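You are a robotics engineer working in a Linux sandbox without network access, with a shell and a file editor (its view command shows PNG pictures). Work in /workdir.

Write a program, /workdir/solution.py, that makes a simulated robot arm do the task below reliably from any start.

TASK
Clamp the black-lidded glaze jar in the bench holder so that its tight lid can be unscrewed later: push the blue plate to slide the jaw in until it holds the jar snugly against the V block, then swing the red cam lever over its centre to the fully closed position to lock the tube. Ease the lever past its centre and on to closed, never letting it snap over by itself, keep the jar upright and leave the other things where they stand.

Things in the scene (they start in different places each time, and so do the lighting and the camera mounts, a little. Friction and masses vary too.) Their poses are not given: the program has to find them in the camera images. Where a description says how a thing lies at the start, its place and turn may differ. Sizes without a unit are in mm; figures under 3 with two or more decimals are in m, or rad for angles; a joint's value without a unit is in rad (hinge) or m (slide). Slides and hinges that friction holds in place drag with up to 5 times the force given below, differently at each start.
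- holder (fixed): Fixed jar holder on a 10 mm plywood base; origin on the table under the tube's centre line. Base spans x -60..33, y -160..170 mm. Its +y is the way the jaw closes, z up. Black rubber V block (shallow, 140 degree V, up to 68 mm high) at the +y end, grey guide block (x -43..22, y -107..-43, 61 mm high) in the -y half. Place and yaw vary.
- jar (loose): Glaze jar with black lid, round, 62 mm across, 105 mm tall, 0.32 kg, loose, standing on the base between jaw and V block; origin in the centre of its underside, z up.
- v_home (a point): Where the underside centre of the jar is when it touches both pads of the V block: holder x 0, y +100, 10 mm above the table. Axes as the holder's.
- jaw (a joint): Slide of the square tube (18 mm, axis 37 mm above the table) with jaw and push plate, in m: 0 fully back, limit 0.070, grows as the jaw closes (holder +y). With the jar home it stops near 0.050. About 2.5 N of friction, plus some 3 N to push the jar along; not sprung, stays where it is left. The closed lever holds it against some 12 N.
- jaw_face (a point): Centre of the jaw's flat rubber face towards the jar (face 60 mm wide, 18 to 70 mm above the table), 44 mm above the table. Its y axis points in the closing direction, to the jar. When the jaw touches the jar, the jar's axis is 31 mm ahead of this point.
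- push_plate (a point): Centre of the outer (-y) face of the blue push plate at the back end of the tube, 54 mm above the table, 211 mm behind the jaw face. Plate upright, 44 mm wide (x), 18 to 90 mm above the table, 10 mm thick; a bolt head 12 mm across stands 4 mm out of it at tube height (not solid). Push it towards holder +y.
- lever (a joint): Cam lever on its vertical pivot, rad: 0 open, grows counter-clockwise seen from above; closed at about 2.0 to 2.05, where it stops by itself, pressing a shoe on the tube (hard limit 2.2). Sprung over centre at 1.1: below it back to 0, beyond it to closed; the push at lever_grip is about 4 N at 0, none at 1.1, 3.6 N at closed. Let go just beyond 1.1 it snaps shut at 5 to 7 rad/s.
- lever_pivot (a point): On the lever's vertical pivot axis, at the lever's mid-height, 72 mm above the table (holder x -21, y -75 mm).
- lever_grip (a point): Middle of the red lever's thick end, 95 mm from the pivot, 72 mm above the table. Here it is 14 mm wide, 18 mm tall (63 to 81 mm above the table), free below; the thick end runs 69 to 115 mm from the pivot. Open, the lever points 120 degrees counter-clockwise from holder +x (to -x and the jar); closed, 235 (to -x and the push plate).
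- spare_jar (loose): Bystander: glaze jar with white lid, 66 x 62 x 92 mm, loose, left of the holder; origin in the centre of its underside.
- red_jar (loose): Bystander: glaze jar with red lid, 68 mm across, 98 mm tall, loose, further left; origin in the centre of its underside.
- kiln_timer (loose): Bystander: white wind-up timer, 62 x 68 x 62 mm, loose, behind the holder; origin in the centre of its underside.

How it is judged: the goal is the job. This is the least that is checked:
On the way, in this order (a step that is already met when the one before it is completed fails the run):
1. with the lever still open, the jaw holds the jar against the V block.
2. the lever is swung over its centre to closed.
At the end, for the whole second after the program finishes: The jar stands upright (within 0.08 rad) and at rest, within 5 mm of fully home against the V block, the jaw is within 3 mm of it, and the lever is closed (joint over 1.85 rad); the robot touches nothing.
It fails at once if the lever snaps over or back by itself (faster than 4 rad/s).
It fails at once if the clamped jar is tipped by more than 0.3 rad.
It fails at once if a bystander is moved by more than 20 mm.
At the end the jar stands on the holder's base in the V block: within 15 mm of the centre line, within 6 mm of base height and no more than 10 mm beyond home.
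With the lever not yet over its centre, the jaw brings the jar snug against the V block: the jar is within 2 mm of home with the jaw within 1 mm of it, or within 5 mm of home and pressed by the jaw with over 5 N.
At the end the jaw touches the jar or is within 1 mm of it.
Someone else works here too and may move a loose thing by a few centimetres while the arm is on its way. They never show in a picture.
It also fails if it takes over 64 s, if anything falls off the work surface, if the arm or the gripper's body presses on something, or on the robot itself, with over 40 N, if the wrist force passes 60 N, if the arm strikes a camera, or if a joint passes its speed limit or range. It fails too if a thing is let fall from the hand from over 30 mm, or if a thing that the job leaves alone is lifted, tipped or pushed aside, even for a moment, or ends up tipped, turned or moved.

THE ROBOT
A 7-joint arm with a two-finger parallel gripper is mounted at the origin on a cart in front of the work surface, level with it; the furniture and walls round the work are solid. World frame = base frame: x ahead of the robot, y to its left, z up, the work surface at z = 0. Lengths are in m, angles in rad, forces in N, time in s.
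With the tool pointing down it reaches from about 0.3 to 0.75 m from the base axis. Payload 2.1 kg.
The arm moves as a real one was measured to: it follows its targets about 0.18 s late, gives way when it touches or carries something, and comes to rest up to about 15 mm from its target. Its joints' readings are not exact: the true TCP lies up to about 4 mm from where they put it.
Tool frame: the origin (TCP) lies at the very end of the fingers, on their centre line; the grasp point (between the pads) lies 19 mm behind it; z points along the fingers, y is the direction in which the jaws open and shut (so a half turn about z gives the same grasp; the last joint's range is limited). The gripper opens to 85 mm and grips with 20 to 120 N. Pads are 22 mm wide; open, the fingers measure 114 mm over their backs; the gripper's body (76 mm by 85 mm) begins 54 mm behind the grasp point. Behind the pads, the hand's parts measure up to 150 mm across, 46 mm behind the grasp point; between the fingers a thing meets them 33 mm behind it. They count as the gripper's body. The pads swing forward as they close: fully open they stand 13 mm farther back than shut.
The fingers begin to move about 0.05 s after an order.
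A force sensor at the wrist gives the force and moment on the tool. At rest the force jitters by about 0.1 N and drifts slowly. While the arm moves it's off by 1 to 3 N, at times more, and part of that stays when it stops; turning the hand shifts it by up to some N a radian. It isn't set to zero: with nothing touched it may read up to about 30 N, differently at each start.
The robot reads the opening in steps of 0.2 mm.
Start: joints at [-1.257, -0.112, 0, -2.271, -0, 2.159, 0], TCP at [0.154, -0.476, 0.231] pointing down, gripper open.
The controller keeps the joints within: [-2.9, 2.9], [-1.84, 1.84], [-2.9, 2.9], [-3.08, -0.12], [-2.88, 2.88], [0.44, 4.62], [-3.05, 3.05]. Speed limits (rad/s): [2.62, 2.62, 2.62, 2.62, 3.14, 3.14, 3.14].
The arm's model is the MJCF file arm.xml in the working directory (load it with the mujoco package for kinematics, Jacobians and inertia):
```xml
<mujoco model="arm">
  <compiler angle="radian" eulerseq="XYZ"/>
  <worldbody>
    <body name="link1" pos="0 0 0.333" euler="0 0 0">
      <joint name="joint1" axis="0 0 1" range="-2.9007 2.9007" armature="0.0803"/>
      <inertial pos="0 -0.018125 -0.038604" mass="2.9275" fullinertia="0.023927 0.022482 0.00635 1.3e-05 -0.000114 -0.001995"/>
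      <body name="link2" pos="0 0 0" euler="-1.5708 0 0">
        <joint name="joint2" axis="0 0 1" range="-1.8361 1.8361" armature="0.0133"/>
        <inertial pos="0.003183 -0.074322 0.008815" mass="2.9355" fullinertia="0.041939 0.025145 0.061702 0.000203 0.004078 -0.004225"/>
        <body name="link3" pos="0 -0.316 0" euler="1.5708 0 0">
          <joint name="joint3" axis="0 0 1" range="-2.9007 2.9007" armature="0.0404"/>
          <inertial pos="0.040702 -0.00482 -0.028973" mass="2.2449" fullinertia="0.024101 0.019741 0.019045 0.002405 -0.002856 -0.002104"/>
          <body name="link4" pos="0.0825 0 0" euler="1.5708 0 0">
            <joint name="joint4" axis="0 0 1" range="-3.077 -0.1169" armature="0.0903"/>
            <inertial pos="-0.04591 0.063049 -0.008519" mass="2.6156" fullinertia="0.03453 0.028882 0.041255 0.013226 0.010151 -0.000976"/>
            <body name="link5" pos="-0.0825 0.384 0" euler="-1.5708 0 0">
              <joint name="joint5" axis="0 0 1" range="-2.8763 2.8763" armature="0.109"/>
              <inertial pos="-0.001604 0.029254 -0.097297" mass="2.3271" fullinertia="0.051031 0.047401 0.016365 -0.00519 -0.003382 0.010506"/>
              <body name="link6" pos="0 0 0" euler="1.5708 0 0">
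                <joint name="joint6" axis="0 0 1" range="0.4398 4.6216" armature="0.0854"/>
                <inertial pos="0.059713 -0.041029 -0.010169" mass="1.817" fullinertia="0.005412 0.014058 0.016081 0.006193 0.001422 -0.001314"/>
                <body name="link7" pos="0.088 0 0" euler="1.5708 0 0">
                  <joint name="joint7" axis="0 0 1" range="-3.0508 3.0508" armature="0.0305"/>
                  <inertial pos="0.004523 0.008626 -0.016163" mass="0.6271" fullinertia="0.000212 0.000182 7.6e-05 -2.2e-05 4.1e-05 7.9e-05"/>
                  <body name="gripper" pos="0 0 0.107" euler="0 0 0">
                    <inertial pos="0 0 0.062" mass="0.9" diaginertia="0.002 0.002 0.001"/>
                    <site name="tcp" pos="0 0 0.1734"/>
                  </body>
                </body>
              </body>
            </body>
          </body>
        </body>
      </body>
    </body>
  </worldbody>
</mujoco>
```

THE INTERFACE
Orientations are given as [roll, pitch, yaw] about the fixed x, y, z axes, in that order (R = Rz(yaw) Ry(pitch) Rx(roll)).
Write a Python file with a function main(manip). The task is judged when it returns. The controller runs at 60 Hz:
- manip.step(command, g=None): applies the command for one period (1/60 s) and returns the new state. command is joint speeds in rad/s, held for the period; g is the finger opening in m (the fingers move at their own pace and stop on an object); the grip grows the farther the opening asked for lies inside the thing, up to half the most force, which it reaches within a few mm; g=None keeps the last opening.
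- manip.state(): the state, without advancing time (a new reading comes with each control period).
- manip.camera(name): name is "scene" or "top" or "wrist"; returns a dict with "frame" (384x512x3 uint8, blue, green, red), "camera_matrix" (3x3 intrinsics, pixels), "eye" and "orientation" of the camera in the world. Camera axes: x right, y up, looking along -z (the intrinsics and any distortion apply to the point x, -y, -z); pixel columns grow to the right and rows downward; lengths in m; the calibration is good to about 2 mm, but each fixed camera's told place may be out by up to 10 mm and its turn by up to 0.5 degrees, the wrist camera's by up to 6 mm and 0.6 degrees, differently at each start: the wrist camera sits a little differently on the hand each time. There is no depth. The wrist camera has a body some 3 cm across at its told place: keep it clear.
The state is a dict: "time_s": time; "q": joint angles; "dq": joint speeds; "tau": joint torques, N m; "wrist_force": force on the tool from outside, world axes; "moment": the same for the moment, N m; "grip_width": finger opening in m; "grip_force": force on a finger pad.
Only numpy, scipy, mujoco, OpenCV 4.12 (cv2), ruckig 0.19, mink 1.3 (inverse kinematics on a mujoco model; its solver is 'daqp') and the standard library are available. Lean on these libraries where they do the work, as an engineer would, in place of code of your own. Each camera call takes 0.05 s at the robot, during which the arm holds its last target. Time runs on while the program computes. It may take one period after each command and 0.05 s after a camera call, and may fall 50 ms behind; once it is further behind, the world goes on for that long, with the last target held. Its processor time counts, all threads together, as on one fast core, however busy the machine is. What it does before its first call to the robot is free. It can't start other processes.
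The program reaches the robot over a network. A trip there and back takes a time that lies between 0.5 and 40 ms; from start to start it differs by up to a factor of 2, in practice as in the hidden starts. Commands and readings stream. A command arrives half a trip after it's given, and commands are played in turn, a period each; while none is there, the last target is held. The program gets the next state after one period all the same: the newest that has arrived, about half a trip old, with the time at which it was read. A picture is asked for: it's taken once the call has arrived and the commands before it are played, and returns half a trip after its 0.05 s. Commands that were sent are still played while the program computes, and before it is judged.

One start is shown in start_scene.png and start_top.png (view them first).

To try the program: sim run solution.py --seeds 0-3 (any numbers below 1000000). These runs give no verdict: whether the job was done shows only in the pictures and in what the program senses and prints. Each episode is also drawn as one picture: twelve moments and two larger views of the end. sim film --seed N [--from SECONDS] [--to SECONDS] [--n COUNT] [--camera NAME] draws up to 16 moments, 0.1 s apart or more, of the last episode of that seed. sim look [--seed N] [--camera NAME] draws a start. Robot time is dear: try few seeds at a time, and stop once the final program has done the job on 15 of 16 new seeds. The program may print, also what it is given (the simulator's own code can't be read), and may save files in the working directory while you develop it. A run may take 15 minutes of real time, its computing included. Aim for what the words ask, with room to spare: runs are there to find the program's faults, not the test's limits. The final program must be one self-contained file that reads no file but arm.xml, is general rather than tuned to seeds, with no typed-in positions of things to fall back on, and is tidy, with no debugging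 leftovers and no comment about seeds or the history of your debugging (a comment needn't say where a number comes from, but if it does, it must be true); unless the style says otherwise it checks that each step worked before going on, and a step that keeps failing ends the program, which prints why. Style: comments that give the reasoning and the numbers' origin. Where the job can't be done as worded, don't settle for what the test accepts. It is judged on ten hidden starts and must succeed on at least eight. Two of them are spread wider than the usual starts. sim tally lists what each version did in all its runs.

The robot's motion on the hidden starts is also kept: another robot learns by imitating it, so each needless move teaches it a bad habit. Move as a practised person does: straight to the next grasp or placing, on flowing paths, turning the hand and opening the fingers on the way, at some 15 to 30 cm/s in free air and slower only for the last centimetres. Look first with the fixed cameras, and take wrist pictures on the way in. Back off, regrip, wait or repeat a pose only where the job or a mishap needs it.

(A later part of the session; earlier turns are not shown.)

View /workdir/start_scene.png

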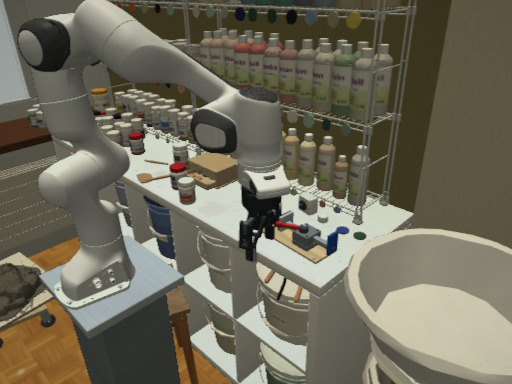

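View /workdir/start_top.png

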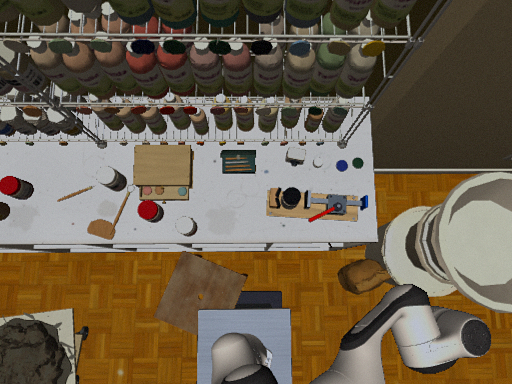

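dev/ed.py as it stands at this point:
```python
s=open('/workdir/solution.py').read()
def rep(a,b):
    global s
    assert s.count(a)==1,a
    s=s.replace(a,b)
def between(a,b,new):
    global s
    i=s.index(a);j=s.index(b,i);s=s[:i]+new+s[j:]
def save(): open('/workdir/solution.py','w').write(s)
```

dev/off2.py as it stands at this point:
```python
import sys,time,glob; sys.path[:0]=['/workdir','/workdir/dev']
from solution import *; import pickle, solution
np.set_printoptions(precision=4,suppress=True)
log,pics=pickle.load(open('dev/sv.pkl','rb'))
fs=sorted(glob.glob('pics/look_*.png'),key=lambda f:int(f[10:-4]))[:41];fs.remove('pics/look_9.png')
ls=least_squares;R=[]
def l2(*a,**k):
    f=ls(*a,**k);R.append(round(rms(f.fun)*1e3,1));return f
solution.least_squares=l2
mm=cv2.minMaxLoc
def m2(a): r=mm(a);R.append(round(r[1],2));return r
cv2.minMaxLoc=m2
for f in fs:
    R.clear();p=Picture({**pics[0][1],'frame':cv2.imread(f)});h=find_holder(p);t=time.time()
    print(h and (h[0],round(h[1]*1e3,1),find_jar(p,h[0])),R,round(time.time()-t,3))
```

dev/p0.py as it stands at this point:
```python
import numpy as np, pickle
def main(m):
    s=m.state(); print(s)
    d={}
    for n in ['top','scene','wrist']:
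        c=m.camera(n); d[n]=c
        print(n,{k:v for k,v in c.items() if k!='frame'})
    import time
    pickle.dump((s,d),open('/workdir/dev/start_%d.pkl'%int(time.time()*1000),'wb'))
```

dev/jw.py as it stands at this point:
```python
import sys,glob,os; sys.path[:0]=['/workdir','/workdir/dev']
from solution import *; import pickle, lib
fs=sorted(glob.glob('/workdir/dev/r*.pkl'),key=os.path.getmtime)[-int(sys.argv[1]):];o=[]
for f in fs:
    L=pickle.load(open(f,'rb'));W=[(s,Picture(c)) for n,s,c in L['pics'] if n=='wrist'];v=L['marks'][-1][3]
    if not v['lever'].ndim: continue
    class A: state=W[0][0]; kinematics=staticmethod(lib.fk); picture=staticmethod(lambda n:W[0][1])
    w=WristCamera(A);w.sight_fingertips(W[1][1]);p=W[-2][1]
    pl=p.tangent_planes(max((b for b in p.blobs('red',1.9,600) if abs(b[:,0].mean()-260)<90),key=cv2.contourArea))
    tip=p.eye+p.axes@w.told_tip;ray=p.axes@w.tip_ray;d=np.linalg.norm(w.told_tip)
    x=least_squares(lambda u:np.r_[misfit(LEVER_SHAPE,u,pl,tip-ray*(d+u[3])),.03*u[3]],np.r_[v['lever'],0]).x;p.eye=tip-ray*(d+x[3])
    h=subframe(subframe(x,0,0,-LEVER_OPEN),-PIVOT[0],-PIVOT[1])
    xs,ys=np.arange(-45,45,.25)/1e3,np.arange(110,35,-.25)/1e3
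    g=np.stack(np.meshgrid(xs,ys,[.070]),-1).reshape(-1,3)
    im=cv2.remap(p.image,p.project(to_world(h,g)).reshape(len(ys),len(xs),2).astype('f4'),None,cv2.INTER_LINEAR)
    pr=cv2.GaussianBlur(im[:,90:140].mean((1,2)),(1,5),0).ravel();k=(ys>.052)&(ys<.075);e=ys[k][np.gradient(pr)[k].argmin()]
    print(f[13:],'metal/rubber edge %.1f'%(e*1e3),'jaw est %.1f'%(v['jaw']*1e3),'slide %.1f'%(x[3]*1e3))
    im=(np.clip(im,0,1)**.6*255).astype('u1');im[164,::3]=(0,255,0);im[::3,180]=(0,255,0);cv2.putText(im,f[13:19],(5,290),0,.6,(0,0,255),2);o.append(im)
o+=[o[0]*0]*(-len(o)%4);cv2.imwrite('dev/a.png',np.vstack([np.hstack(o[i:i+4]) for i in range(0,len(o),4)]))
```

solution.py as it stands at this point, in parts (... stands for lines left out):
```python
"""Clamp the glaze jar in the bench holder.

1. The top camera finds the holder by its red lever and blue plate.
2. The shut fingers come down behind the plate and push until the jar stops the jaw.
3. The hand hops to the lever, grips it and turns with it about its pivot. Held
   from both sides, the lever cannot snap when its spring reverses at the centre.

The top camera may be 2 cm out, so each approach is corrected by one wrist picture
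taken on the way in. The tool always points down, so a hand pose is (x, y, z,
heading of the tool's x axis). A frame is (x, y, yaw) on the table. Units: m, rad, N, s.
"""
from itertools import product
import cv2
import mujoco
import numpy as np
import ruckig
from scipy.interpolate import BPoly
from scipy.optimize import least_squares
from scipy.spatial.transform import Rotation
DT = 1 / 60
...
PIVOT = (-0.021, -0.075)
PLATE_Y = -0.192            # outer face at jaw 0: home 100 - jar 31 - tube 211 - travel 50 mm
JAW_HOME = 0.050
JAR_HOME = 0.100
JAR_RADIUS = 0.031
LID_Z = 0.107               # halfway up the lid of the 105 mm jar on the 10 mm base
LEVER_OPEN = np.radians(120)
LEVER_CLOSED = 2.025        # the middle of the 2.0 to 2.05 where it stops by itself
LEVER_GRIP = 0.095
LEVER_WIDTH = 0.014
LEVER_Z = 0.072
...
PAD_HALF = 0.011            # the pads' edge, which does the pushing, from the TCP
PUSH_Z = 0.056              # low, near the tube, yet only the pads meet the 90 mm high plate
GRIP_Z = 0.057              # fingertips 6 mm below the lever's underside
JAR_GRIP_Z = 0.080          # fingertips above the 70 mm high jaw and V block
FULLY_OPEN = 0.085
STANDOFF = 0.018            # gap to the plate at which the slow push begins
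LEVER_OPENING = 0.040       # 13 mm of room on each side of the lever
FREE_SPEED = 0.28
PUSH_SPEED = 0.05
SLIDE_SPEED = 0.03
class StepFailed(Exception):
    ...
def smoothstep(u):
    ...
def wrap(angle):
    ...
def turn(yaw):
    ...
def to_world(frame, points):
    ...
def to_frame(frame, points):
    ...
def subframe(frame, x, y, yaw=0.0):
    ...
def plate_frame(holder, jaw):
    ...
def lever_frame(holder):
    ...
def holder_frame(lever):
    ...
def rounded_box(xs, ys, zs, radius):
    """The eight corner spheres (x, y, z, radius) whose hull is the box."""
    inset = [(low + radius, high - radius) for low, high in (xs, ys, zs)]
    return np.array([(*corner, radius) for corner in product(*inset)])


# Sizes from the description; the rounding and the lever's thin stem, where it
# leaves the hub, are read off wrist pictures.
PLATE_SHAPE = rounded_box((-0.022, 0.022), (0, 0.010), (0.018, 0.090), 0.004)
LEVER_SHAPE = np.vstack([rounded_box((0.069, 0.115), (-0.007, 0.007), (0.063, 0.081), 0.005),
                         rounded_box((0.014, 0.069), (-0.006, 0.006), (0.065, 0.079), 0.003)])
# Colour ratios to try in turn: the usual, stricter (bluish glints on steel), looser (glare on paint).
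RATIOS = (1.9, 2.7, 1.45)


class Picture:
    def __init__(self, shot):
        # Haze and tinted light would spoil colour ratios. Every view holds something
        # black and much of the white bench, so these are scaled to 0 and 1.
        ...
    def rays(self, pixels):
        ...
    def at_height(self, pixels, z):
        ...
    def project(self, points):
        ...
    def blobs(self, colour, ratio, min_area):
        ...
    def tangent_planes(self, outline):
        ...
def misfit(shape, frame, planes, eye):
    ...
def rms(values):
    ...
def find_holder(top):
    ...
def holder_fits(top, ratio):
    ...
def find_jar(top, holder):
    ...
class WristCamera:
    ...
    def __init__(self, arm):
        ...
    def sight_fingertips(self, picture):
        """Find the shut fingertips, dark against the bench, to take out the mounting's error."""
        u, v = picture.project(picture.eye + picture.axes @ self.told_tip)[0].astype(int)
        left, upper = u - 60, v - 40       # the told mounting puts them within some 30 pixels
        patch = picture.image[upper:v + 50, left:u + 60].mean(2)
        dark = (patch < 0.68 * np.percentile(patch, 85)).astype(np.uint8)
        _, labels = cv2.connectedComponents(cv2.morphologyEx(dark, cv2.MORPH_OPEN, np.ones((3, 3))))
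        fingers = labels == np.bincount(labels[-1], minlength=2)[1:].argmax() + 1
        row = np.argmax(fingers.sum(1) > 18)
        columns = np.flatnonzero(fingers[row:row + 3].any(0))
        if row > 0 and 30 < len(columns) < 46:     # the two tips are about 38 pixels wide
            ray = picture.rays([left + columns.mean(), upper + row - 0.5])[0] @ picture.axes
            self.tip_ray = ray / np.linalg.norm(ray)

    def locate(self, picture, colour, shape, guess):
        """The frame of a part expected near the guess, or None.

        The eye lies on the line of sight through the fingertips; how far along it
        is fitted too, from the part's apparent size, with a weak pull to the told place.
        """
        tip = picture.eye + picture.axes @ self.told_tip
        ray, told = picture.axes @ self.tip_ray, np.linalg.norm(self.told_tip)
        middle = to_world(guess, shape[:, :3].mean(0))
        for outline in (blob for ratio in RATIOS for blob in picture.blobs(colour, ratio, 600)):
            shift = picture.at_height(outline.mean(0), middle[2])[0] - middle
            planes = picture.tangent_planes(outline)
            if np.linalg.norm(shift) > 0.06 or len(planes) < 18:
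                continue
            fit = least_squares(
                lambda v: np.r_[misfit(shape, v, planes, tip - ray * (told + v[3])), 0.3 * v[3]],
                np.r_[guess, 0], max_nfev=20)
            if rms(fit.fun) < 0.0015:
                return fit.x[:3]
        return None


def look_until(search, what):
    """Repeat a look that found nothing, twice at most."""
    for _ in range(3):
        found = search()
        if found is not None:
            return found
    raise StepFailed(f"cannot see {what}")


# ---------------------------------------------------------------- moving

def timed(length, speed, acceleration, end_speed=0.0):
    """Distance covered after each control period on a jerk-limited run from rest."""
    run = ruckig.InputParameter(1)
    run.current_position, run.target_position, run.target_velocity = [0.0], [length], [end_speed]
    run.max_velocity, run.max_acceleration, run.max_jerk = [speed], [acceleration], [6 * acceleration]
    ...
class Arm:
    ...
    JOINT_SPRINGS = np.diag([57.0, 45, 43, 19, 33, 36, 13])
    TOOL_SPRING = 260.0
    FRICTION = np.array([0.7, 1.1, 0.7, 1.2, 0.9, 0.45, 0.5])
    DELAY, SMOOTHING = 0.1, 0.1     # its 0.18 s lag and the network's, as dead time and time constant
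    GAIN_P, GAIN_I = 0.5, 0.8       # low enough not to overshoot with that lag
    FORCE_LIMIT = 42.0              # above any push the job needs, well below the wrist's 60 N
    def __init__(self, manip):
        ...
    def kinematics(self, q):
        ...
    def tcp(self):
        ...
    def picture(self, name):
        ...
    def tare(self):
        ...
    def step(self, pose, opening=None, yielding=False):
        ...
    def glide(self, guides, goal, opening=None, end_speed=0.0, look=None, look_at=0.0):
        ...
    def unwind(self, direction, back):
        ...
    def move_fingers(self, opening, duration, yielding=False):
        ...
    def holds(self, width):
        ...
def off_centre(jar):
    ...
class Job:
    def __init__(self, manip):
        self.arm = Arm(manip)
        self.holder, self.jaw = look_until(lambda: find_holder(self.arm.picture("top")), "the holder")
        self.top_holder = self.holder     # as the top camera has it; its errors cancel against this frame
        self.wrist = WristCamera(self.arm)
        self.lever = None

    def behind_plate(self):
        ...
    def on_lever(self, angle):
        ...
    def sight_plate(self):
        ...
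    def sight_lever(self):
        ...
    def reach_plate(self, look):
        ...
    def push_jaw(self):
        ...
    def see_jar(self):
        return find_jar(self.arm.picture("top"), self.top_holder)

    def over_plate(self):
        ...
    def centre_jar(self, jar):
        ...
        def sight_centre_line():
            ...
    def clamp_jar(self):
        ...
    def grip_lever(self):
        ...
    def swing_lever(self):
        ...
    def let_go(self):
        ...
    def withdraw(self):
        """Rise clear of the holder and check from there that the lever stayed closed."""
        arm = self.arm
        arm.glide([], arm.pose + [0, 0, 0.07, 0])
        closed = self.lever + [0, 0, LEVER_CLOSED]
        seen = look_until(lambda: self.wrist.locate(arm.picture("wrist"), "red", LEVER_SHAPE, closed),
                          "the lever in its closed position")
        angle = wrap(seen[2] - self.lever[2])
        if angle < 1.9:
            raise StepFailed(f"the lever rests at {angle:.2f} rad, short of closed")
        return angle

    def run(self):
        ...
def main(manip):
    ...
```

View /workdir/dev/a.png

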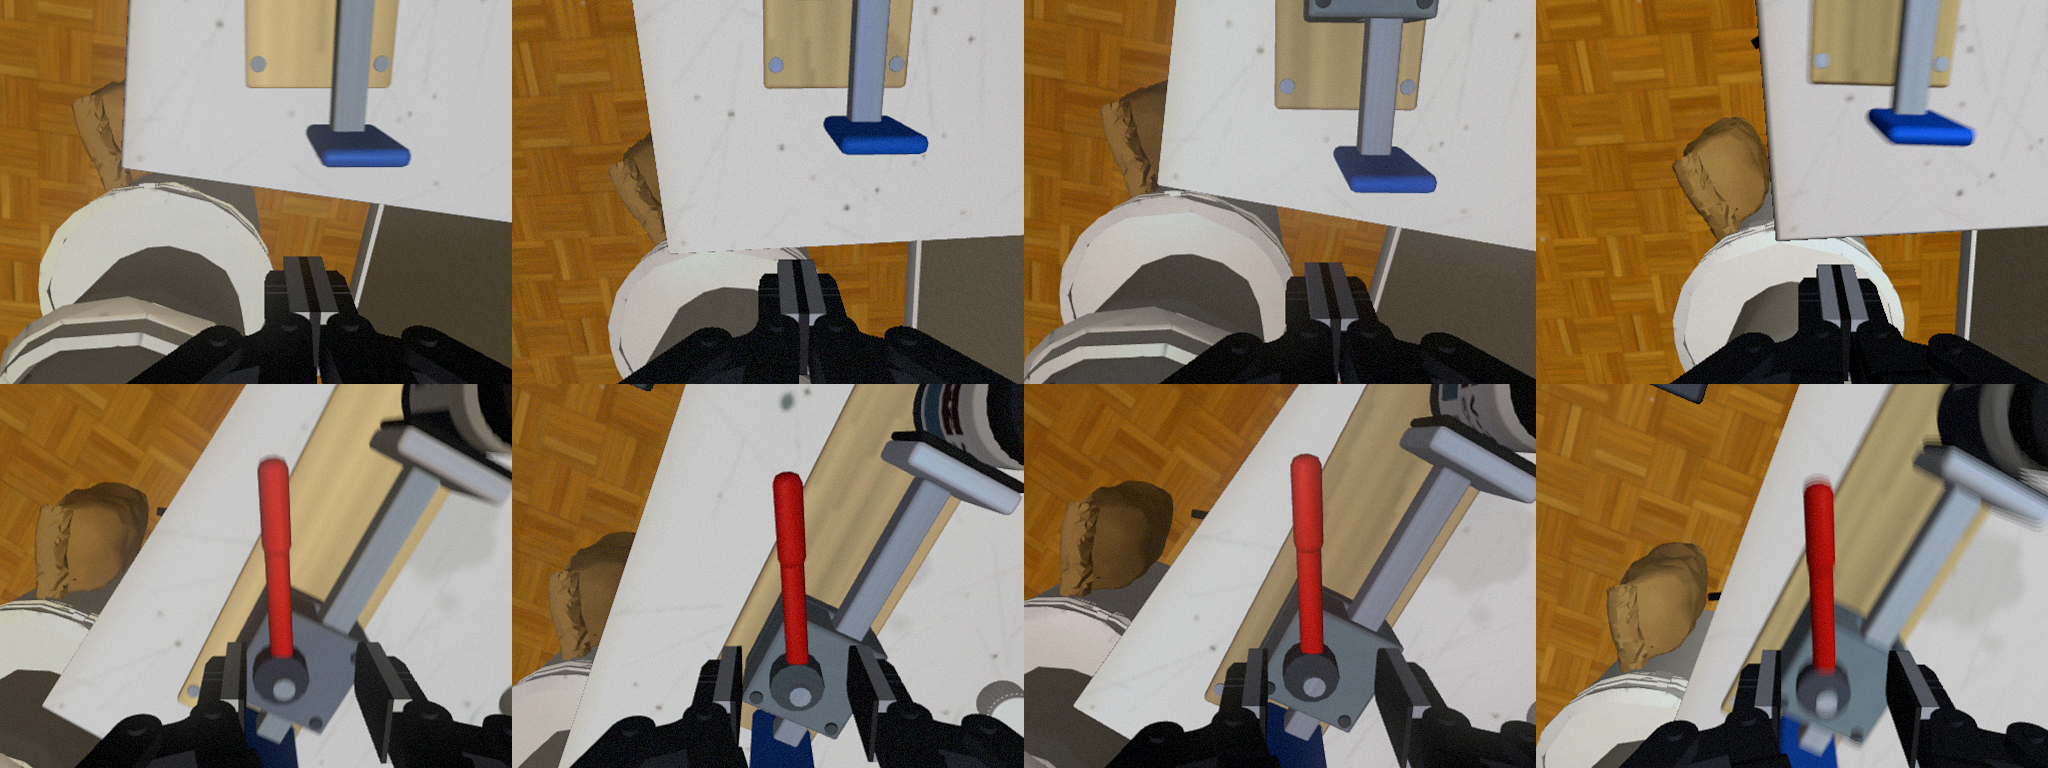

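```bash
cd /workdir/dev; cp ../solution.py old.py; python3 - <<'E'
from ed import *
between('        """Find the shut fingertips','    def locate','''        """Find the end of the shut fingers, to take out the mounting's error.

        Their rubber faces form a black seam, 10 pixels wide and 50 long, between
        two grey strips, which shows whatever lies behind the hand.
        """
        u, v = picture.project(picture.eye + picture.axes @ self.told_tip)[0].astype(int)
        left, upper = u - 50, v - 40       # the told mounting puts the tip within some 30 pixels
        patch = cv2.blur(picture.image[upper:v + 90, left:u + 70].mean(2), (3, 3))
        flanks = np.minimum(patch[:, :-20], patch[:, 20:])
        seams = (flanks > 1.8 * patch[:, 10:-10] + 0.03).astype(np.uint8)
        count, labels, stats, _ = cv2.connectedComponentsWithStats(seams)
        for label in range(1, count):
            _, row, width, height, area = stats[label]
            if row > 0 and 40 < height < 70 and width < 35 and area > 250:
                column = np.nonzero(labels[row:row + 4] == label)[1].mean()
                ray = picture.rays([left + 10 + column, upper + row - 1])[0] @ picture.axes
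                self.tip_ray = ray / np.linalg.norm(ray)
                return
        print("The wrist camera missed the fingertips; going by its told mounting.")

''')
save()
E
cat > re.py_ <<'E'
import sys,glob,os; sys.path[:0]=['/workdir','/workdir/dev']
from solution import *; import pickle, lib, old, solution
np.set_printoptions(precision=1,suppress=True,linewidth=200)
ls=least_squares;R=[]
def l2(*a,**k):
    f=ls(*a,**k);R.append((round(rms(f.fun)*1e3,1),f.nfev));return f
solution.least_squares=l2
for f in sorted(glob.glob('/workdir/dev/r*.pkl'),key=os.path.getmtime):
    L=pickle.load(open(f,'rb'));W=[(s,Picture(c)) for n,s,c in L['pics'] if n=='wrist']
    class A: state=W[0][0]; kinematics=staticmethod(lib.fk); picture=staticmethod(lambda n:W[0][1])
    w=WristCamera(A);w.sight_fingertips(W[1][1]);o=old.WristCamera(A);o.sight_fingertips(W[1][1]);R.clear()
    h,j=find_holder(Picture(L['pics'][0][2]));e=plate_frame(h,j);p=w.locate(W[1][1],'blue',PLATE_SHAPE,e);l=w.locate(W[-2][1],'red',LEVER_SHAPE,lever_frame(h))
    print(f[13:19],(w.tip_ray-o.tip_ray)*160,None if p is None else (p-e)*1e3,None if l is None else (l-lever_frame(h))*1e3,R)
E
cd ..; python3 dev/re.py_
```

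```text
r57695 [ 0.3  0.2 -0.1] [-0.6  3.2 17.8] [-4.4  2.8 13.5] [(1.2, 8), (0.2, 4), (0.2, 6)]
r91444 [ 1.   4.5 -0.7] [12.3 -0.6  6.1] [ 7.5  3.  21. ] [(0.9, 17), (1.7, 6), (2.3, 6), (0.4, 5), (0.4, 15)]
r56857 [ 0.4  0.2 -0.1] [ 3.3  4.  -6.2] [ 1.   3.8 -3. ] [(1.8, 20), (0.2, 5), (0.2, 3)]
r36309 [ 0.4  0.5 -0.1] [6.7 2.3 0.5] [2.9 5.6 5.8] [(1.1, 7), (0.3, 5), (0.3, 5)]
r86820 [ 0.2  0.2 -0. ] [15.6 -8.3 41.6] [ 8.7 -9.6  7.2] [(1.1, 8), (2.7, 20), (3.4, 15), (1.2, 7), (0.3, 4)]
r65312 [ 0.2  0.2 -0. ] [ -3.7   0.5 -25.6] [-8.1  1.3 -2.6] [(1.2, 20), (0.5, 5), (0.4, 17)]
r87997 [-2.7  3.8 -0.4] [ 6.2 -4.4  1. ] [ 3.  -1.  15.7] [(1.2, 7), (0.3, 4), (0.4, 4)]
r9586. [ 0.2  0.2 -0. ] [ 17.    1.7 -44.6] [12.5  4.4  2.9] [(0.9, 7), (0.6, 5), (0.6, 20)]
r96543 [ 4.4  3.  -0.9] None [-9.1  1.   4.4] [(1.0, 9), (2.5, 7), (3.2, 20), (1.9, 6), (0.3, 5)]
r92450 [ 0.3  0.5 -0.1] [  6.    9.4 -13.7] [ 0.3 10.6  3.5] [(1.2, 20), (0.3, 5), (0.2, 5)]
r3788. [ 0.1  0.2 -0. ] [ 5.2 -4.6 -6. ] [ 1.2 -5.3 -1.1] [(1.3, 6), (0.1, 4), (0.2, 5)]
r47623 [ 0.9  1.6 -0.4] [-8.8 -0.3 -3.7] [-13.3  -2.4  -0.6] [(1.0, 9), (0.3, 5), (0.2, 5)]
r31878 [ 3.   5.2 -1.1] [  2.   -8.8 -11.4] [-0.9 -7.1 -7. ] [(1.0, 20), (2.8, 20), (3.2, 15), (0.3, 5), (0.3, 15)]
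```

```bash
cd /workdir/dev; python3 - <<'E'
from ed import *
rep("RATIOS = (1.9, 2.7, 1.45)","RATIOS = (1.9, 1.45, 1.2, 2.7)")
rep("the usual, stricter (bluish glints on steel), looser (glare on paint).","the usual, looser ones (glare on paint), a stricter (bluish glints on steel).")
rep("        for outline in (blob for","        best, least = None, 0.002      # a worse fit than 2 mm is not the part\n        for outline in (blob for")
rep('''np.r_[guess, 0], max_nfev=20)
            if rms(fit.fun) < 0.0015:
                return fit.x[:3]
        return None
''','''np.r_[guess, 0], max_nfev=8)
            if rms(fit.fun) < least:
                best, least = fit.x[:3], rms(fit.fun)
            if least < 0.0008:         # good enough: the arm is waiting for its next command
                break
        return best
''')
between('def look_until','# ---------------------------------------------------------------- moving','')
between('        self.holder, self.jaw = look_until','        self.top_holder','''        # A second picture, with other noise, is taken only if the first shows no holder.
        found = find_holder(self.arm.picture("top")) or find_holder(self.arm.picture("top"))
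        if found is None:
            raise StepFailed("the top camera cannot see the holder")
        self.holder, self.jaw = found
''')
between('        seen = look_until','        angle = wrap(seen','''        seen = self.wrist.locate(arm.picture("wrist"), "red", LEVER_SHAPE, closed)
        if seen is None:
            raise StepFailed("the lever is not to be seen in its closed position")
''')
rep("until the jar stops the jaw.\n","until the jar stops the jaw.\n   Only if someone has moved the jar aside is it first slid back onto the centre line.\n")
save()
E
cd ..; python3 dev/re.py_; python3 dev/off2.py | grep -c array; cat solution.py
```

```text
r57695 [ 0.3  0.2 -0.1] [-0.6  3.2 17.8] [-4.4  2.8 13.5] [(1.2, 8), (0.2, 4), (0.2, 6)]
r91444 [ 1.   4.5 -0.7] [12.3 -0.6  6.1] [ 7.5  3.  21. ] [(0.9, 17), (1.7, 6), (0.4, 5), (0.4, 8)]
r56857 [ 0.4  0.2 -0.1] [ 3.3  4.  -6.2] [ 1.   3.8 -3. ] [(1.8, 20), (0.2, 5), (0.2, 3)]
r36309 [ 0.4  0.5 -0.1] [6.7 2.3 0.5] [2.9 5.6 5.8] [(1.1, 7), (0.3, 5), (0.3, 5)]
r86820 [ 0.2  0.2 -0. ] [ 12.2 -10.7   3.9] [ 8.7 -9.6  7.2] [(1.1, 8), (2.7, 8), (1.2, 7), (0.2, 5), (0.3, 4)]
r65312 [ 0.2  0.2 -0. ] [ -3.7   0.5 -25.6] [-8.1  1.3 -2.6] [(1.2, 20), (0.5, 5), (0.4, 8)]
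r87997 [-2.7  3.8 -0.4] [ 6.2 -4.4  1. ] [ 3.  -1.  15.7] [(1.2, 7), (0.3, 4), (0.4, 4)]
r9586. [ 0.2  0.2 -0. ] [ 17.    1.7 -44.6] [12.5  4.4  3.1] [(0.9, 7), (0.6, 5), (0.6, 8)]
r96543 [ 4.4  3.  -0.9] [-2.4  2.  28.5] [-9.1  1.   4.4] [(1.0, 9), (2.5, 7), (1.9, 6), (0.9, 4), (3.2, 8), (0.3, 5)]
r92450 [ 0.3  0.5 -0.1] [  6.    9.4 -13.7] [ 0.3 10.6  3.5] [(1.2, 20), (0.3, 5), (0.2, 5)]
r3788. [ 0.1  0.2 -0. ] [ 5.2 -4.6 -6. ] [ 1.2 -5.3 -1.1] [(1.3, 6), (0.1, 4), (0.2, 5)]
r47623 [ 0.9  1.6 -0.4] [-8.8 -0.3 -3.7] [-13.3  -2.4  -0.6] [(1.0, 9), (0.3, 5), (0.2, 5)]
r31878 [ 3.   5.2 -1.1] [  2.   -8.8 -11.4] [-0.9 -7.1 -7. ] [(1.0, 20), (2.8, 8), (0.3, 5), (0.3, 8)]
40
"""Clamp the glaze jar in the bench holder.

1. The top camera finds the holder by its red lever and blue plate.
2. The shut fingers come down behind the plate and push until the jar stops the jaw.
   Only if someone has moved the jar aside is it first slid back onto the centre line.
3. The hand hops to the lever, grips it and turns with it about its pivot. Held
   from both sides, the lever cannot snap when its spring reverses at the centre.

The top camera may be 2 cm out, so each approach is corrected by one wrist picture
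taken on the way in. The tool always points down, so a hand pose is (x, y, z,
heading of the tool's x axis). A frame is (x, y, yaw) on the table. Units: m, rad, N, s.
"""
from itertools import product

import cv2
import mujoco
import numpy as np
import ruckig
from scipy.interpolate import BPoly
from scipy.optimize import least_squares
from scipy.spatial.transform import Rotation

DT = 1 / 60

# The holder, in its own frame, from the task's description.
PIVOT = (-0.021, -0.075)
PLATE_Y = -0.192            # outer face at jaw 0: home 100 - jar 31 - tube 211 - travel 50 mm
JAW_HOME = 0.050
JAR_HOME = 0.100
JAR_RADIUS = 0.031
LID_Z = 0.107               # halfway up the lid of the 105 mm jar on the 10 mm base
LEVER_OPEN = np.radians(120)
LEVER_CLOSED = 2.025        # the middle of the 2.0 to 2.05 where it stops by itself
LEVER_GRIP = 0.095
LEVER_WIDTH = 0.014
LEVER_Z = 0.072

# The hand.
PAD_HALF = 0.011            # the pads' edge, which does the pushing, from the TCP
PUSH_Z = 0.056              # low, near the tube, yet only the pads meet the 90 mm high plate
GRIP_Z = 0.057              # fingertips 6 mm below the lever's underside
JAR_GRIP_Z = 0.080          # fingertips above the 70 mm high jaw and V block
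FULLY_OPEN = 0.085
STANDOFF = 0.018            # gap to the plate at which the slow push begins
LEVER_OPENING = 0.040       # 13 mm of room on each side of the lever
FREE_SPEED = 0.28
PUSH_SPEED = 0.05
SLIDE_SPEED = 0.03


class StepFailed(Exception):
    """A step did not work and cannot be put right; the text says why."""


def smoothstep(u):
    u = np.clip(u, 0, 1)
    return u * u * (3 - 2 * u)


def wrap(angle):
    return (angle + np.pi) % (2 * np.pi) - np.pi


def turn(yaw):
    c, s = np.cos(yaw), np.sin(yaw)
    return np.array([[c, -s, 0], [s, c, 0], [0, 0, 1]])


def to_world(frame, points):
    return np.asarray(points) @ turn(frame[2]).T + [frame[0], frame[1], 0]


def to_frame(frame, points):
    return (np.asarray(points) - [frame[0], frame[1], 0]) @ turn(frame[2])


def subframe(frame, x, y, yaw=0.0):
    return np.r_[to_world(frame, [x, y, 0])[:2], frame[2] + yaw]


def plate_frame(holder, jaw):
    """Under the middle of the plate's outer face, y the way the jaw closes."""
    return subframe(holder, 0, PLATE_Y + jaw)


def lever_frame(holder):
    """Under the pivot, x along the open lever."""
    return subframe(holder, *PIVOT, LEVER_OPEN)


def holder_frame(lever):
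    return subframe(np.subtract(lever, [0, 0, LEVER_OPEN]), -PIVOT[0], -PIVOT[1])


# ---------------------------------------------------------------- seeing

def rounded_box(xs, ys, zs, radius):
    """The eight corner spheres (x, y, z, radius) whose hull is the box."""
    inset = [(low + radius, high - radius) for low, high in (xs, ys, zs)]
    return np.array([(*corner, radius) for corner in product(*inset)])


# Sizes from the description; the rounding and the lever's thin stem, where it
# leaves the hub, are read off wrist pictures.
PLATE_SHAPE = rounded_box((-0.022, 0.022), (0, 0.010), (0.018, 0.090), 0.004)
LEVER_SHAPE = np.vstack([rounded_box((0.069, 0.115), (-0.007, 0.007), (0.063, 0.081), 0.005),
                         rounded_box((0.014, 0.069), (-0.006, 0.006), (0.065, 0.079), 0.003)])
# Colour ratios to try in turn: the usual, looser ones (glare on paint), a stricter (bluish glints on steel).
RATIOS = (1.9, 1.45, 1.2, 2.7)


class Picture:
    def __init__(self, shot):
        # Haze and tinted light would spoil colour ratios. Every view holds something
        # black and much of the white bench, so these are scaled to 0 and 1.
        sample = shot["frame"][::6, ::6].reshape(-1, 3)
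        lightness = sample.min(1)
        black = np.percentile(sample.mean(1), 1)
        white = np.median(sample[lightness >= np.percentile(lightness, 85)], axis=0)
        self.image = np.maximum(shot["frame"] - np.float32(black), 0) / np.float32(white - black)
        self.matrix = np.asarray(shot["camera_matrix"])
        self.eye = np.array(shot["eye"], float)
        # Columns: image right, image down, line of sight.
        self.axes = Rotation.from_euler("xyz", shot["orientation"]).as_matrix() * [1, -1, -1]

    def rays(self, pixels):
        pixels = np.atleast_2d(pixels)
        return np.c_[pixels, np.ones(len(pixels))] @ np.linalg.inv(self.matrix).T @ self.axes.T

    def at_height(self, pixels, z):
        rays = self.rays(pixels)
        return self.eye + rays * (z - self.eye[2]) / rays[:, 2:]

    def project(self, points):
        p = (np.atleast_2d(points) - self.eye) @ self.axes @ self.matrix.T
        return p[:, :2] / p[:, 2:]

    def blobs(self, colour, ratio, min_area):
        """Convex outlines of the patches where red or blue outshines its opposite by the ratio."""
        b, g, r = cv2.split(self.image)
        if colour == "red":
            mask = r > ratio * np.maximum(g, b) + 0.05
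        else:
            mask = (b > ratio * r + 0.04) & (b > 1.2 * g + 0.03)
        contours, _ = cv2.findContours(mask.astype(np.uint8), cv2.RETR_EXTERNAL, cv2.CHAIN_APPROX_SIMPLE)
        return [cv2.convexHull(c)[:, 0].astype(np.float32) for c in contours if cv2.contourArea(c) >= min_area]

    def tangent_planes(self, outline):
        """Outward normals of planes through the eye that graze the outline all round.

        They start from its long side, so that the straight edges are among them;
        places where the picture's border cuts the outline are left out.
        """
        angles = np.radians(cv2.minAreaRect(outline)[2] + np.arange(0, 360, 10))
        directions = np.c_[np.cos(angles), np.sin(angles)]
        reach = directions @ outline.T
        touching = outline[reach.argmax(1)]
        whole = np.all((touching > 0) & (touching < np.array(self.image.shape[1::-1]) - 1), axis=1)
        lines = np.c_[directions, -reach.max(1) - 0.3][whole]    # the edge lies just outside the last pixel centre
        normals = lines @ self.matrix @ self.axes.T
        return normals / np.linalg.norm(normals, axis=1, keepdims=True)


def misfit(shape, frame, planes, eye):
    """How far the shape sticks out through each tangent plane: zero at the true pose.

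    Shaded sides may be too dark to show their colour, so an outline anywhere between
    that of the lit top and that of the whole shape costs little.
    """
    beyond = (to_world(frame, shape[:, :3]) - eye) @ planes.T + shape[:, 3:]
    whole, top = beyond.max(0), beyond[shape[:, 2] > shape[:, 2].mean()].max(0)
    return 0.3 * whole + 0.7 * np.clip(0, top, whole)


def rms(values):
    return float(np.sqrt(np.mean(np.square(values))))


def find_holder(top):
    """The holder's frame and its jaw's travel, or None."""
    for ratio in RATIOS:
        best = min(holder_fits(top, ratio), key=lambda fit: fit.cost, default=None)
        if best is not None and rms(best.fun) < 0.003:     # a pixel covers about 3.4 mm
            return best.x[:3], best.x[3]
    return None


def holder_fits(top, ratio):
    """Fit (x, y, yaw, jaw) to each lever-sized red patch that has a blue one where the plate belongs."""
    blues = [(top.at_height(b.mean(0), 0.06)[0], b) for b in top.blobs("blue", ratio, 10)]
    fits = []
    for red in top.blobs("red", ratio, 25):
        flat = top.at_height(red, LEVER_Z)[:, :2].astype(np.float32)
        middle, sides, degrees = cv2.minAreaRect(flat)
        if not (0.07 < max(sides) < 0.13 and min(sides) < 0.03):
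            continue
        along = np.radians(degrees + (90 if sides[1] > sides[0] else 0))
        for direction, (place, blue) in product((along, along + np.pi), blues):
            guess = holder_frame(subframe((*middle, direction), -0.065, 0))     # red from 14 to 115 mm
            x, y, _ = to_frame(guess, place)
            if abs(x) > 0.05 or not -0.03 < y - PLATE_Y < 0.09:
                continue
            reds, plates = top.tangent_planes(red), top.tangent_planes(blue)
            fits.append(least_squares(
                lambda v: np.r_[misfit(LEVER_SHAPE, lever_frame(v), reds, top.eye),
                                misfit(PLATE_SHAPE, plate_frame(v, v[3]), plates, top.eye)],
                np.r_[guess, y - PLATE_Y], loss="soft_l1", f_scale=0.002, max_nfev=20))
    return fits


def find_jar(top, holder):
    """The jar's (x, y) in the holder's frame, from the dark round edge of its lid, or None."""
    xs, ys = np.arange(-90, 91) / 1000, np.arange(0, 161) / 1000
    grid = np.stack(np.meshgrid(xs, ys, [LID_Z]), -1).reshape(-1, 3)
    pixels = top.project(to_world(holder, grid)).reshape(len(ys), len(xs), 2).astype(np.float32)
    plan = cv2.remap(top.image, pixels, None, cv2.INTER_LINEAR).max(2)      # the lid's plane, 1 mm a pixel
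    dark = np.clip(1 - 2 * plan / np.median(plan), 0, 1).astype(np.float32)
    radius = np.hypot(*np.mgrid[-36:37, -36:37]) / 1000
    lid, rim = radius < JAR_RADIUS, np.abs(radius - JAR_RADIUS - 0.0025) < 0.0025
    scores = cv2.matchTemplate(dark, (lid / lid.sum() - rim / rim.sum()).astype(np.float32), cv2.TM_CCORR)
    _, score, _, (column, row) = cv2.minMaxLoc(scores)
    return np.array([xs[column + 36], ys[row + 36]]) if score > 0.35 else None


class WristCamera:
    """Locates parts relative to the fingertips, which it sees too."""

    def __init__(self, arm):
        # With the arm still at rest, one picture gives the told mounting on the hand.
        self.arm = arm
        picture = arm.picture("wrist")
        tcp, axes, _ = arm.kinematics(arm.state["q"])
        self.told_tip = (tcp + axes @ [-PAD_HALF, 0, 0] - picture.eye) @ picture.axes
        self.tip_ray = self.told_tip / np.linalg.norm(self.told_tip)

    def sight_fingertips(self, picture):
        """Find the end of the shut fingers, to take out the mounting's error.

        Their rubber faces form a black seam, 10 pixels wide and 50 long, between
        two grey strips, which shows whatever lies behind the hand.
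        """
        u, v = picture.project(picture.eye + picture.axes @ self.told_tip)[0].astype(int)
        left, upper = u - 50, v - 40       # the told mounting puts the tip within some 30 pixels
        patch = cv2.blur(picture.image[upper:v + 90, left:u + 70].mean(2), (3, 3))
        flanks = np.minimum(patch[:, :-20], patch[:, 20:])
        seams = (flanks > 1.8 * patch[:, 10:-10] + 0.03).astype(np.uint8)
        count, labels, stats, _ = cv2.connectedComponentsWithStats(seams)
        for label in range(1, count):
            _, row, width, height, area = stats[label]
            if row > 0 and 40 < height < 70 and width < 35 and area > 250:
                column = np.nonzero(labels[row:row + 4] == label)[1].mean()
                ray = picture.rays([left + 10 + column, upper + row - 1])[0] @ picture.axes
                self.tip_ray = ray / np.linalg.norm(ray)
                return
        print("The wrist camera missed the fingertips; going by its told mounting.")

    def locate(self, picture, colour, shape, guess):
        """The frame of a part expected near the guess, or None.

        The eye lies on the line of sight through the fingertips; how far along it
        is fitted too, from the part's apparent size, with a weak pull to the told place.
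        """
        tip = picture.eye + picture.axes @ self.told_tip
        ray, told = picture.axes @ self.tip_ray, np.linalg.norm(self.told_tip)
        middle = to_world(guess, shape[:, :3].mean(0))
        best, least = None, 0.002      # a worse fit than 2 mm is not the part
        for outline in (blob for ratio in RATIOS for blob in picture.blobs(colour, ratio, 600)):
            shift = picture.at_height(outline.mean(0), middle[2])[0] - middle
            planes = picture.tangent_planes(outline)
            if np.linalg.norm(shift) > 0.06 or len(planes) < 18:
                continue
            fit = least_squares(
                lambda v: np.r_[misfit(shape, v, planes, tip - ray * (told + v[3])), 0.3 * v[3]],
                np.r_[guess, 0], max_nfev=8)
            if rms(fit.fun) < least:
                best, least = fit.x[:3], rms(fit.fun)
            if least < 0.0008:         # good enough: the arm is waiting for its next command
                break
        return best


# ---------------------------------------------------------------- moving

def timed(length, speed, acceleration, end_speed=0.0):
    """Distance covered after each control period on a jerk-limited run from rest."""
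    run = ruckig.InputParameter(1)
    run.current_position, run.target_position, run.target_velocity = [0.0], [length], [end_speed]
    run.max_velocity, run.max_acceleration, run.max_jerk = [speed], [acceleration], [6 * acceleration]
    run.min_acceleration = [-0.5 * acceleration]     # arrive more gently than we leave
    plan = ruckig.Trajectory(1)
    ruckig.Ruckig(1).calculate(run, plan)
    times = np.linspace(0, plan.duration, int(np.ceil(plan.duration / DT)) + 1)[1:]
    return np.array([plan.at_time(t)[0][0] for t in times])


class Arm:
    """Streams hand poses to the soft, late arm and makes up for its friction."""

    # Fitted to logged joint torques: the springs that pull the arm to its target
    # (at the joints, and at the tool in N/m) and the joints' dry friction.
    JOINT_SPRINGS = np.diag([57.0, 45, 43, 19, 33, 36, 13])
< truncated lines 316-320 >
...ds, well below the wrist's 60 N

    def __init__(self, manip):
        self.model = mujoco.MjModel.from_xml_path("arm.xml")
        self.data = mujoco.MjData(self.model)
        self.manip = manip
        self.state = manip.state()
        self.q_wanted = np.array(self.state["q"])
        self.q_sent = self.q_wanted.copy()
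        self.history = [(self.state["time_s"], self.q_wanted)]
        self.integral, self.lead = np.zeros(7), np.zeros(7)
        self.force_zero = np.array(self.state["wrist_force"])
        self.force = np.zeros(3)
        self.opening = self.state["grip_width"]
        tcp, axes, _ = self.kinematics(self.q_wanted)
        self.pose = np.r_[tcp, np.arctan2(axes[1, 0], axes[0, 0])]

    def kinematics(self, q):
        self.data.qpos[:] = q
        mujoco.mj_kinematics(self.model, self.data)
        mujoco.mj_comPos(self.model, self.data)
        site, jacobian = self.data.site("tcp"), np.zeros((6, 7))
        mujoco.mj_jacSite(self.model, self.data, jacobian[:3], jacobian[3:], site.id)
        return site.xpos.copy(), site.xmat.reshape(3, 3).copy(), jacobian

    @property
    def tcp(self):
        return self.kinematics(self.state["q"])[0]

    def picture(self, name):
        picture = Picture(self.manip.camera(name))
        self.state = self.manip.state()
        return picture

    def tare(self):
        self.force_zero += self.force
        self.force = np.zeros(3)

    def step(self, pose, opening=None, yielding=False):
        """One control period towards the pose. A yielding arm lets a mechanism guide it."""
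        self.pose = np.array(pose)
        self.opening = self.opening if opening is None else opening
        tcp, axes, jacobian = self.kinematics(self.q_wanted)
        twist = Rotation.from_matrix(turn(pose[3]) * [1, -1, -1] @ axes.T).as_rotvec()
        advance = np.linalg.lstsq(jacobian, np.r_[pose[:3] - tcp, twist], rcond=None)[0]
        self.q_wanted = self.q_wanted + advance

        # Compare the arm with where its lag alone would put it: being late is no error.
        now = self.state["time_s"]
        then, smooth = self.history[-1]
        smooth = self.q_wanted + (smooth - self.q_wanted) * np.exp((then - now) / self.SMOOTHING)
        self.history = self.history[-20:] + [(now, smooth)]
        times, expected = zip(*self.history)
        error = np.array([np.interp(now - self.DELAY, times, q) for q in np.transpose(expected)]) - self.state["q"]
        # Against a rigid guide an integrator would only build up force, so there it fades.
        self.integral += DT * (-2 * self.integral if yielding else self.GAIN_I * error)

        # Stretch the springs by most of what friction takes; it varies from start to start.
        springs = self.JOINT_SPRINGS + self.TOOL_SPRING * jacobian[:3].T @ jacobian[:3]
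        stretch = np.linalg.solve(springs, 0.8 * self.FRICTION * np.tanh(advance / DT / 0.02))
        self.lead += 0.25 * (stretch + self.GAIN_P * error + self.integral - self.lead)
        speeds = np.clip((self.q_wanted + self.lead - self.q_sent) / DT, -2, 2)
        self.q_sent += speeds * DT
        self.state = self.manip.step(speeds, opening)

        self.force += 0.3 * (self.state["wrist_force"] - self.force_zero - self.force)
        if np.linalg.norm(self.force) > self.FORCE_LIMIT:
            raise StepFailed(f"unexpected force of {np.linalg.norm(self.force):.0f} N on the hand")

    def glide(self, guides, goal, opening=None, end_speed=0.0, look=None, look_at=0.0):
        """Sweep to the goal pose on one Bezier curve drawn towards the guide points.

        With look_at metres to go, look() gives a better goal, which is blended in
        without stopping.
        """
        start, goal = self.pose, np.array(goal)
        goal[3] = start[3] + wrap(goal[3] - start[3])
        curve = BPoly(np.vstack([start[:3], *guides, goal[:3]])[:, None], [0, 1])(np.linspace(0, 1, 400))
        arc = np.r_[0, np.cumsum(np.linalg.norm(np.diff(curve, axis=0), axis=1))]
        correction, since = np.zeros(4), 0.0
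        for s in timed(arc[-1], FREE_SPEED, 0.6, end_speed):
            if look and arc[-1] - s < look_at:
                correction, since, look = look() - goal, 0.0, None
                correction[3] = wrap(correction[3])
            since += DT
            heading = start[3] + (goal[3] - start[3]) * smoothstep(s / (0.8 * arc[-1]))
            pose = np.r_[[np.interp(s, arc, c) for c in curve.T], heading]
            self.step(pose + correction * smoothstep(since / 0.45), opening)

    def unwind(self, direction, back):
        """After a push, relax the arm's springs: draw the target to a distance behind the hand."""
        start = self.pose
        stretch = np.r_[direction * ((start[:3] - self.tcp) @ direction + back), 0]
        for u in smoothstep(np.linspace(0, 1, 16)[1:]):
            self.step(start - stretch * u, yielding=True)

    def move_fingers(self, opening, duration, yielding=False):
        """Ease the fingers to an opening, leaving them the last tenth of a second to catch up."""
        start = self.opening
        for u in smoothstep(np.arange(0, duration, DT) / (duration - 0.1)):
            self.step(self.pose, start + u * (opening - start), yielding)

    def holds(self, width):
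        return abs(self.state["grip_width"] - width) < 0.005 and self.state["grip_force"] > 5


# ---------------------------------------------------------------- the job

def off_centre(jar):
    """The shallow rubber V does not always centre the jar: it may stop on one pad, short of
    home by about half its offset. Beyond 7 mm that is no longer snug."""
    return jar is not None and abs(jar[0]) > 0.0075


class Job:
    def __init__(self, manip):
        self.arm = Arm(manip)
        # A second picture, with other noise, is taken only if the first shows no holder.
        found = find_holder(self.arm.picture("top")) or find_holder(self.arm.picture("top"))
        if found is None:
            raise StepFailed("the top camera cannot see the holder")
        self.holder, self.jaw = found
        self.top_holder = self.holder     # as the top camera has it; its errors cancel against this frame
        self.wrist = WristCamera(self.arm)
        self.lever = None

    def behind_plate(self):
        """Where the push begins. The wrist camera, on the tool's -x side, is over the tube."""
        plate = plate_frame(self.holder, self.jaw)
        return np.r_[to_world(plate, [0, -PAD_HALF - STANDOFF, PUSH_Z]), plate[2] - np.pi / 2]

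    def on_lever(self, angle):
        """The grip on the lever at a joint angle, with the wrist camera looking in at the pivot."""
        frame = self.lever + [0, 0, angle]
        return np.r_[to_world(frame, [LEVER_GRIP, 0, GRIP_Z]), frame[2] - np.pi]

    def sight_plate(self):
        """Correct the holder's place. If the picture fails, the top camera's estimate stands:
        the plate is wide enough for it."""
        expected = plate_frame(self.holder, self.jaw)
        picture = self.arm.picture("wrist")
        self.wrist.sight_fingertips(picture)
        plate = self.wrist.locate(picture, "blue", PLATE_SHAPE, expected)
        if plate is None:
            print("The wrist camera missed the plate; going by the top camera.")
        else:
            # The top camera's yaw rests on a far longer baseline than the plate, so it is kept.
            self.holder = self.holder + np.r_[plate[:2] - expected[:2], 0]
        return self.behind_plate()

    def sight_lever(self):
        """Correct the lever's frame. If the picture fails, the grip's width will show a miss."""
        lever = self.wrist.locate(self.arm.picture("wrist"), "red", LEVER_SHAPE, self.lever)
        if lever is None:
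            print("The wrist camera missed the lever; going by the holder's place.")
        else:
            self.lever = lever
        return self.on_lever(0)

    def reach_plate(self, look):
        """Shut the fingers on the way and curve down behind the plate, running on into the push.

        The curve passes the plate's top about 3 cm behind it, more than the top camera's error.
        """
        goal = self.behind_plate()
        offsets = np.array([[0, 0, 0.15], [0, -0.01, 0.08], [0, -0.015, 0.02], [0, -0.015, 0]])
        guides = goal[:3] + offsets @ turn(self.holder[2]).T
        self.arm.glide(guides, goal, 0.0, PUSH_SPEED, look, look_at=0.07)

    def push_jaw(self):
        """Push until the jaw stalls under clearly more than its sliding drag."""
        arm, forward = self.arm, turn(self.holder[2])[:, 1]
        arm.tare()
        start, speed, drags, track = self.jaw, PUSH_SPEED, [], []
        for _ in range(round(8 / DT)):
            self.jaw = to_frame(self.holder, arm.tcp)[1] + PAD_HALF - PLATE_Y
            push = -arm.force @ forward
            track.append(self.jaw)
            if start + 0.005 < self.jaw < JAW_HOME - 0.008:
                drags.append(push)
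            # On top of the drag (2.5 to 12.5 N): 3 N to slide the jar, 5 N to seat
            # it and 3 N for the sensor's error.
            snug = np.clip(np.median(drags) if drags else np.inf, 2.5, 12.5) + 11
            if push > snug and np.ptp(track[-9:]) < 0.0008:
                return
            if self.jaw > JAW_HOME + 0.04:
                raise StepFailed("the fingers missed the push plate")
            speed += 0.3 * ((0 if push > snug else PUSH_SPEED) - speed)
            arm.step(arm.pose + np.r_[forward * speed * DT, 0], yielding=True)
        raise StepFailed("the jaw never came to a firm stop")

    def see_jar(self):
        return find_jar(self.arm.picture("top"), self.top_holder)

    def over_plate(self):
        """Guide points that lift the fingers from behind the plate clear over its top."""
        return list(self.arm.pose[:3] + np.array([[0, -0.005, 0.03], [0, -0.025, 0.10]]) @ turn(self.holder[2]).T)

    def centre_jar(self, jar):
        """Take a jar that someone has moved aside by its top and slide it back onto the centre line."""
        print(f"The jar stands {abs(jar[0]) * 1000:.0f} mm off the centre line; sliding it back.")
        arm, heading = self.arm, self.arm.pose[3]

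        def sight_centre_line():
            """The lever, passed on the way, marks the centre line better than the distant plate."""
            self.lever = lever_frame(self.holder)
            self.sight_lever()
            self.holder = holder_frame(self.lever)
            return np.r_[to_world(self.holder, [*jar, JAR_GRIP_Z]), heading]

        grasp = to_world(self.holder, [*jar, JAR_GRIP_Z])
        arm.glide([*self.over_plate(), grasp + [0, 0, 0.15], grasp + [0, 0, 0.11], grasp + [0, 0, 0.07]],
                  np.r_[grasp, heading], FULLY_OPEN, look=sight_centre_line, look_at=0.12)
        arm.move_fingers(2 * JAR_RADIUS - 0.005, 0.55)
        if not arm.holds(2 * JAR_RADIUS):
            raise StepFailed("the fingers did not get hold of the moved jar")
        # The jar's friction holds the soft arm back, so the slide ends on the measured place.
        inward = -np.sign(jar[0]) * turn(self.holder[2])[:, 0]
        for _ in range(round((abs(jar[0]) + 0.03) / SLIDE_SPEED / DT)):
            if to_frame(self.holder, arm.tcp)[0] * np.sign(jar[0]) < 0.003:     # it coasts the rest
                break
            arm.step(arm.pose + np.r_[inward * SLIDE_SPEED * DT, 0], yielding=True)
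        arm.unwind(inward, -0.003)
        arm.move_fingers(FULLY_OPEN, 0.35)
        arm.glide([], arm.pose + [0, 0, 0.07, 0])

    def clamp_jar(self):
        """Push the jar home, with a glance at it from above just before and just after."""
        for attempt in range(3):
            self.reach_plate(self.sight_plate if attempt == 0 else None)
            jar = self.see_jar()
            if not off_centre(jar):
                self.push_jaw()
                self.arm.unwind(turn(self.holder[2])[:, 1], 0.008)    # or the fingers would drag up the plate
                jar = self.see_jar()
                # The jaw's travel and the lid's place are each good to some 5 mm; either will do.
                home = abs(self.jaw - JAW_HOME) < 0.006 or (jar is not None and abs(jar[1] - JAR_HOME) < 0.006)
                if home and not off_centre(jar):
                    return
            if off_centre(jar):
                self.centre_jar(jar)
        raise StepFailed(f"the jar will not go home; the jaw stops at {self.jaw * 1000:.0f} mm")

    def grip_lever(self):
        """Hop over the plate and the guide block, come straight down astride the lever and grip."""
        arm, leave = self.arm, self.over_plate()
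        self.lever = lever_frame(self.holder)
        for _ in range(2):
            goal = self.on_lever(0)
            arm.glide([*leave, goal[:3] + [0, 0, 0.10], goal[:3] + [0, 0, 0.07]], goal, LEVER_OPENING,
                      look=self.sight_lever, look_at=0.06)
            # The fingers close while the late arm settles; 3 mm less than the lever gives a firm grip.
            arm.move_fingers(LEVER_WIDTH - 0.003, 0.6)
            if arm.holds(LEVER_WIDTH):
                return
            self.let_go()
            leave = [arm.pose[:3] + [0, 0, 0.10]]
        raise StepFailed("the fingers did not get hold of the lever")

    def swing_lever(self):
        """Carry the lever round at 1.1 rad/s, far below the 4 rad/s of a snap."""
        arm = self.arm
        for angle in np.r_[timed(LEVER_CLOSED, 1.1, 3.0), np.full(round(0.2 / DT), LEVER_CLOSED)]:
            arm.step(self.on_lever(angle), yielding=True)
        x, y, _ = to_frame(self.lever, arm.tcp)
        if np.arctan2(y, x) < 1.9:
            raise StepFailed(f"the lever stuck at {np.arctan2(y, x):.2f} rad")

    def let_go(self):
        """Open gradually, so the lever can only follow a finger through any travel it has left."""
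        self.arm.move_fingers(LEVER_OPENING, 0.45, yielding=True)

    def withdraw(self):
        """Rise clear of the holder and check from there that the lever stayed closed."""
        arm = self.arm
        arm.glide([], arm.pose + [0, 0, 0.07, 0])
        closed = self.lever + [0, 0, LEVER_CLOSED]
        seen = self.wrist.locate(arm.picture("wrist"), "red", LEVER_SHAPE, closed)
        if seen is None:
            raise StepFailed("the lever is not to be seen in its closed position")
        angle = wrap(seen[2] - self.lever[2])
        if angle < 1.9:
            raise StepFailed(f"the lever rests at {angle:.2f} rad, short of closed")
        return angle

    def run(self):
        self.clamp_jar()
        self.grip_lever()
        self.swing_lever()
        self.let_go()
        angle = self.withdraw()
        print(f"Jar clamped: jaw at {self.jaw * 1000:.1f} mm, lever at {angle:.2f} rad.")


def main(manip):
    cv2.setNumThreads(1)      # every thread's processor time counts against the control period
    try:
        Job(manip).run()
    except StepFailed as reason:
        print(f"Stopped: {reason}.")
```

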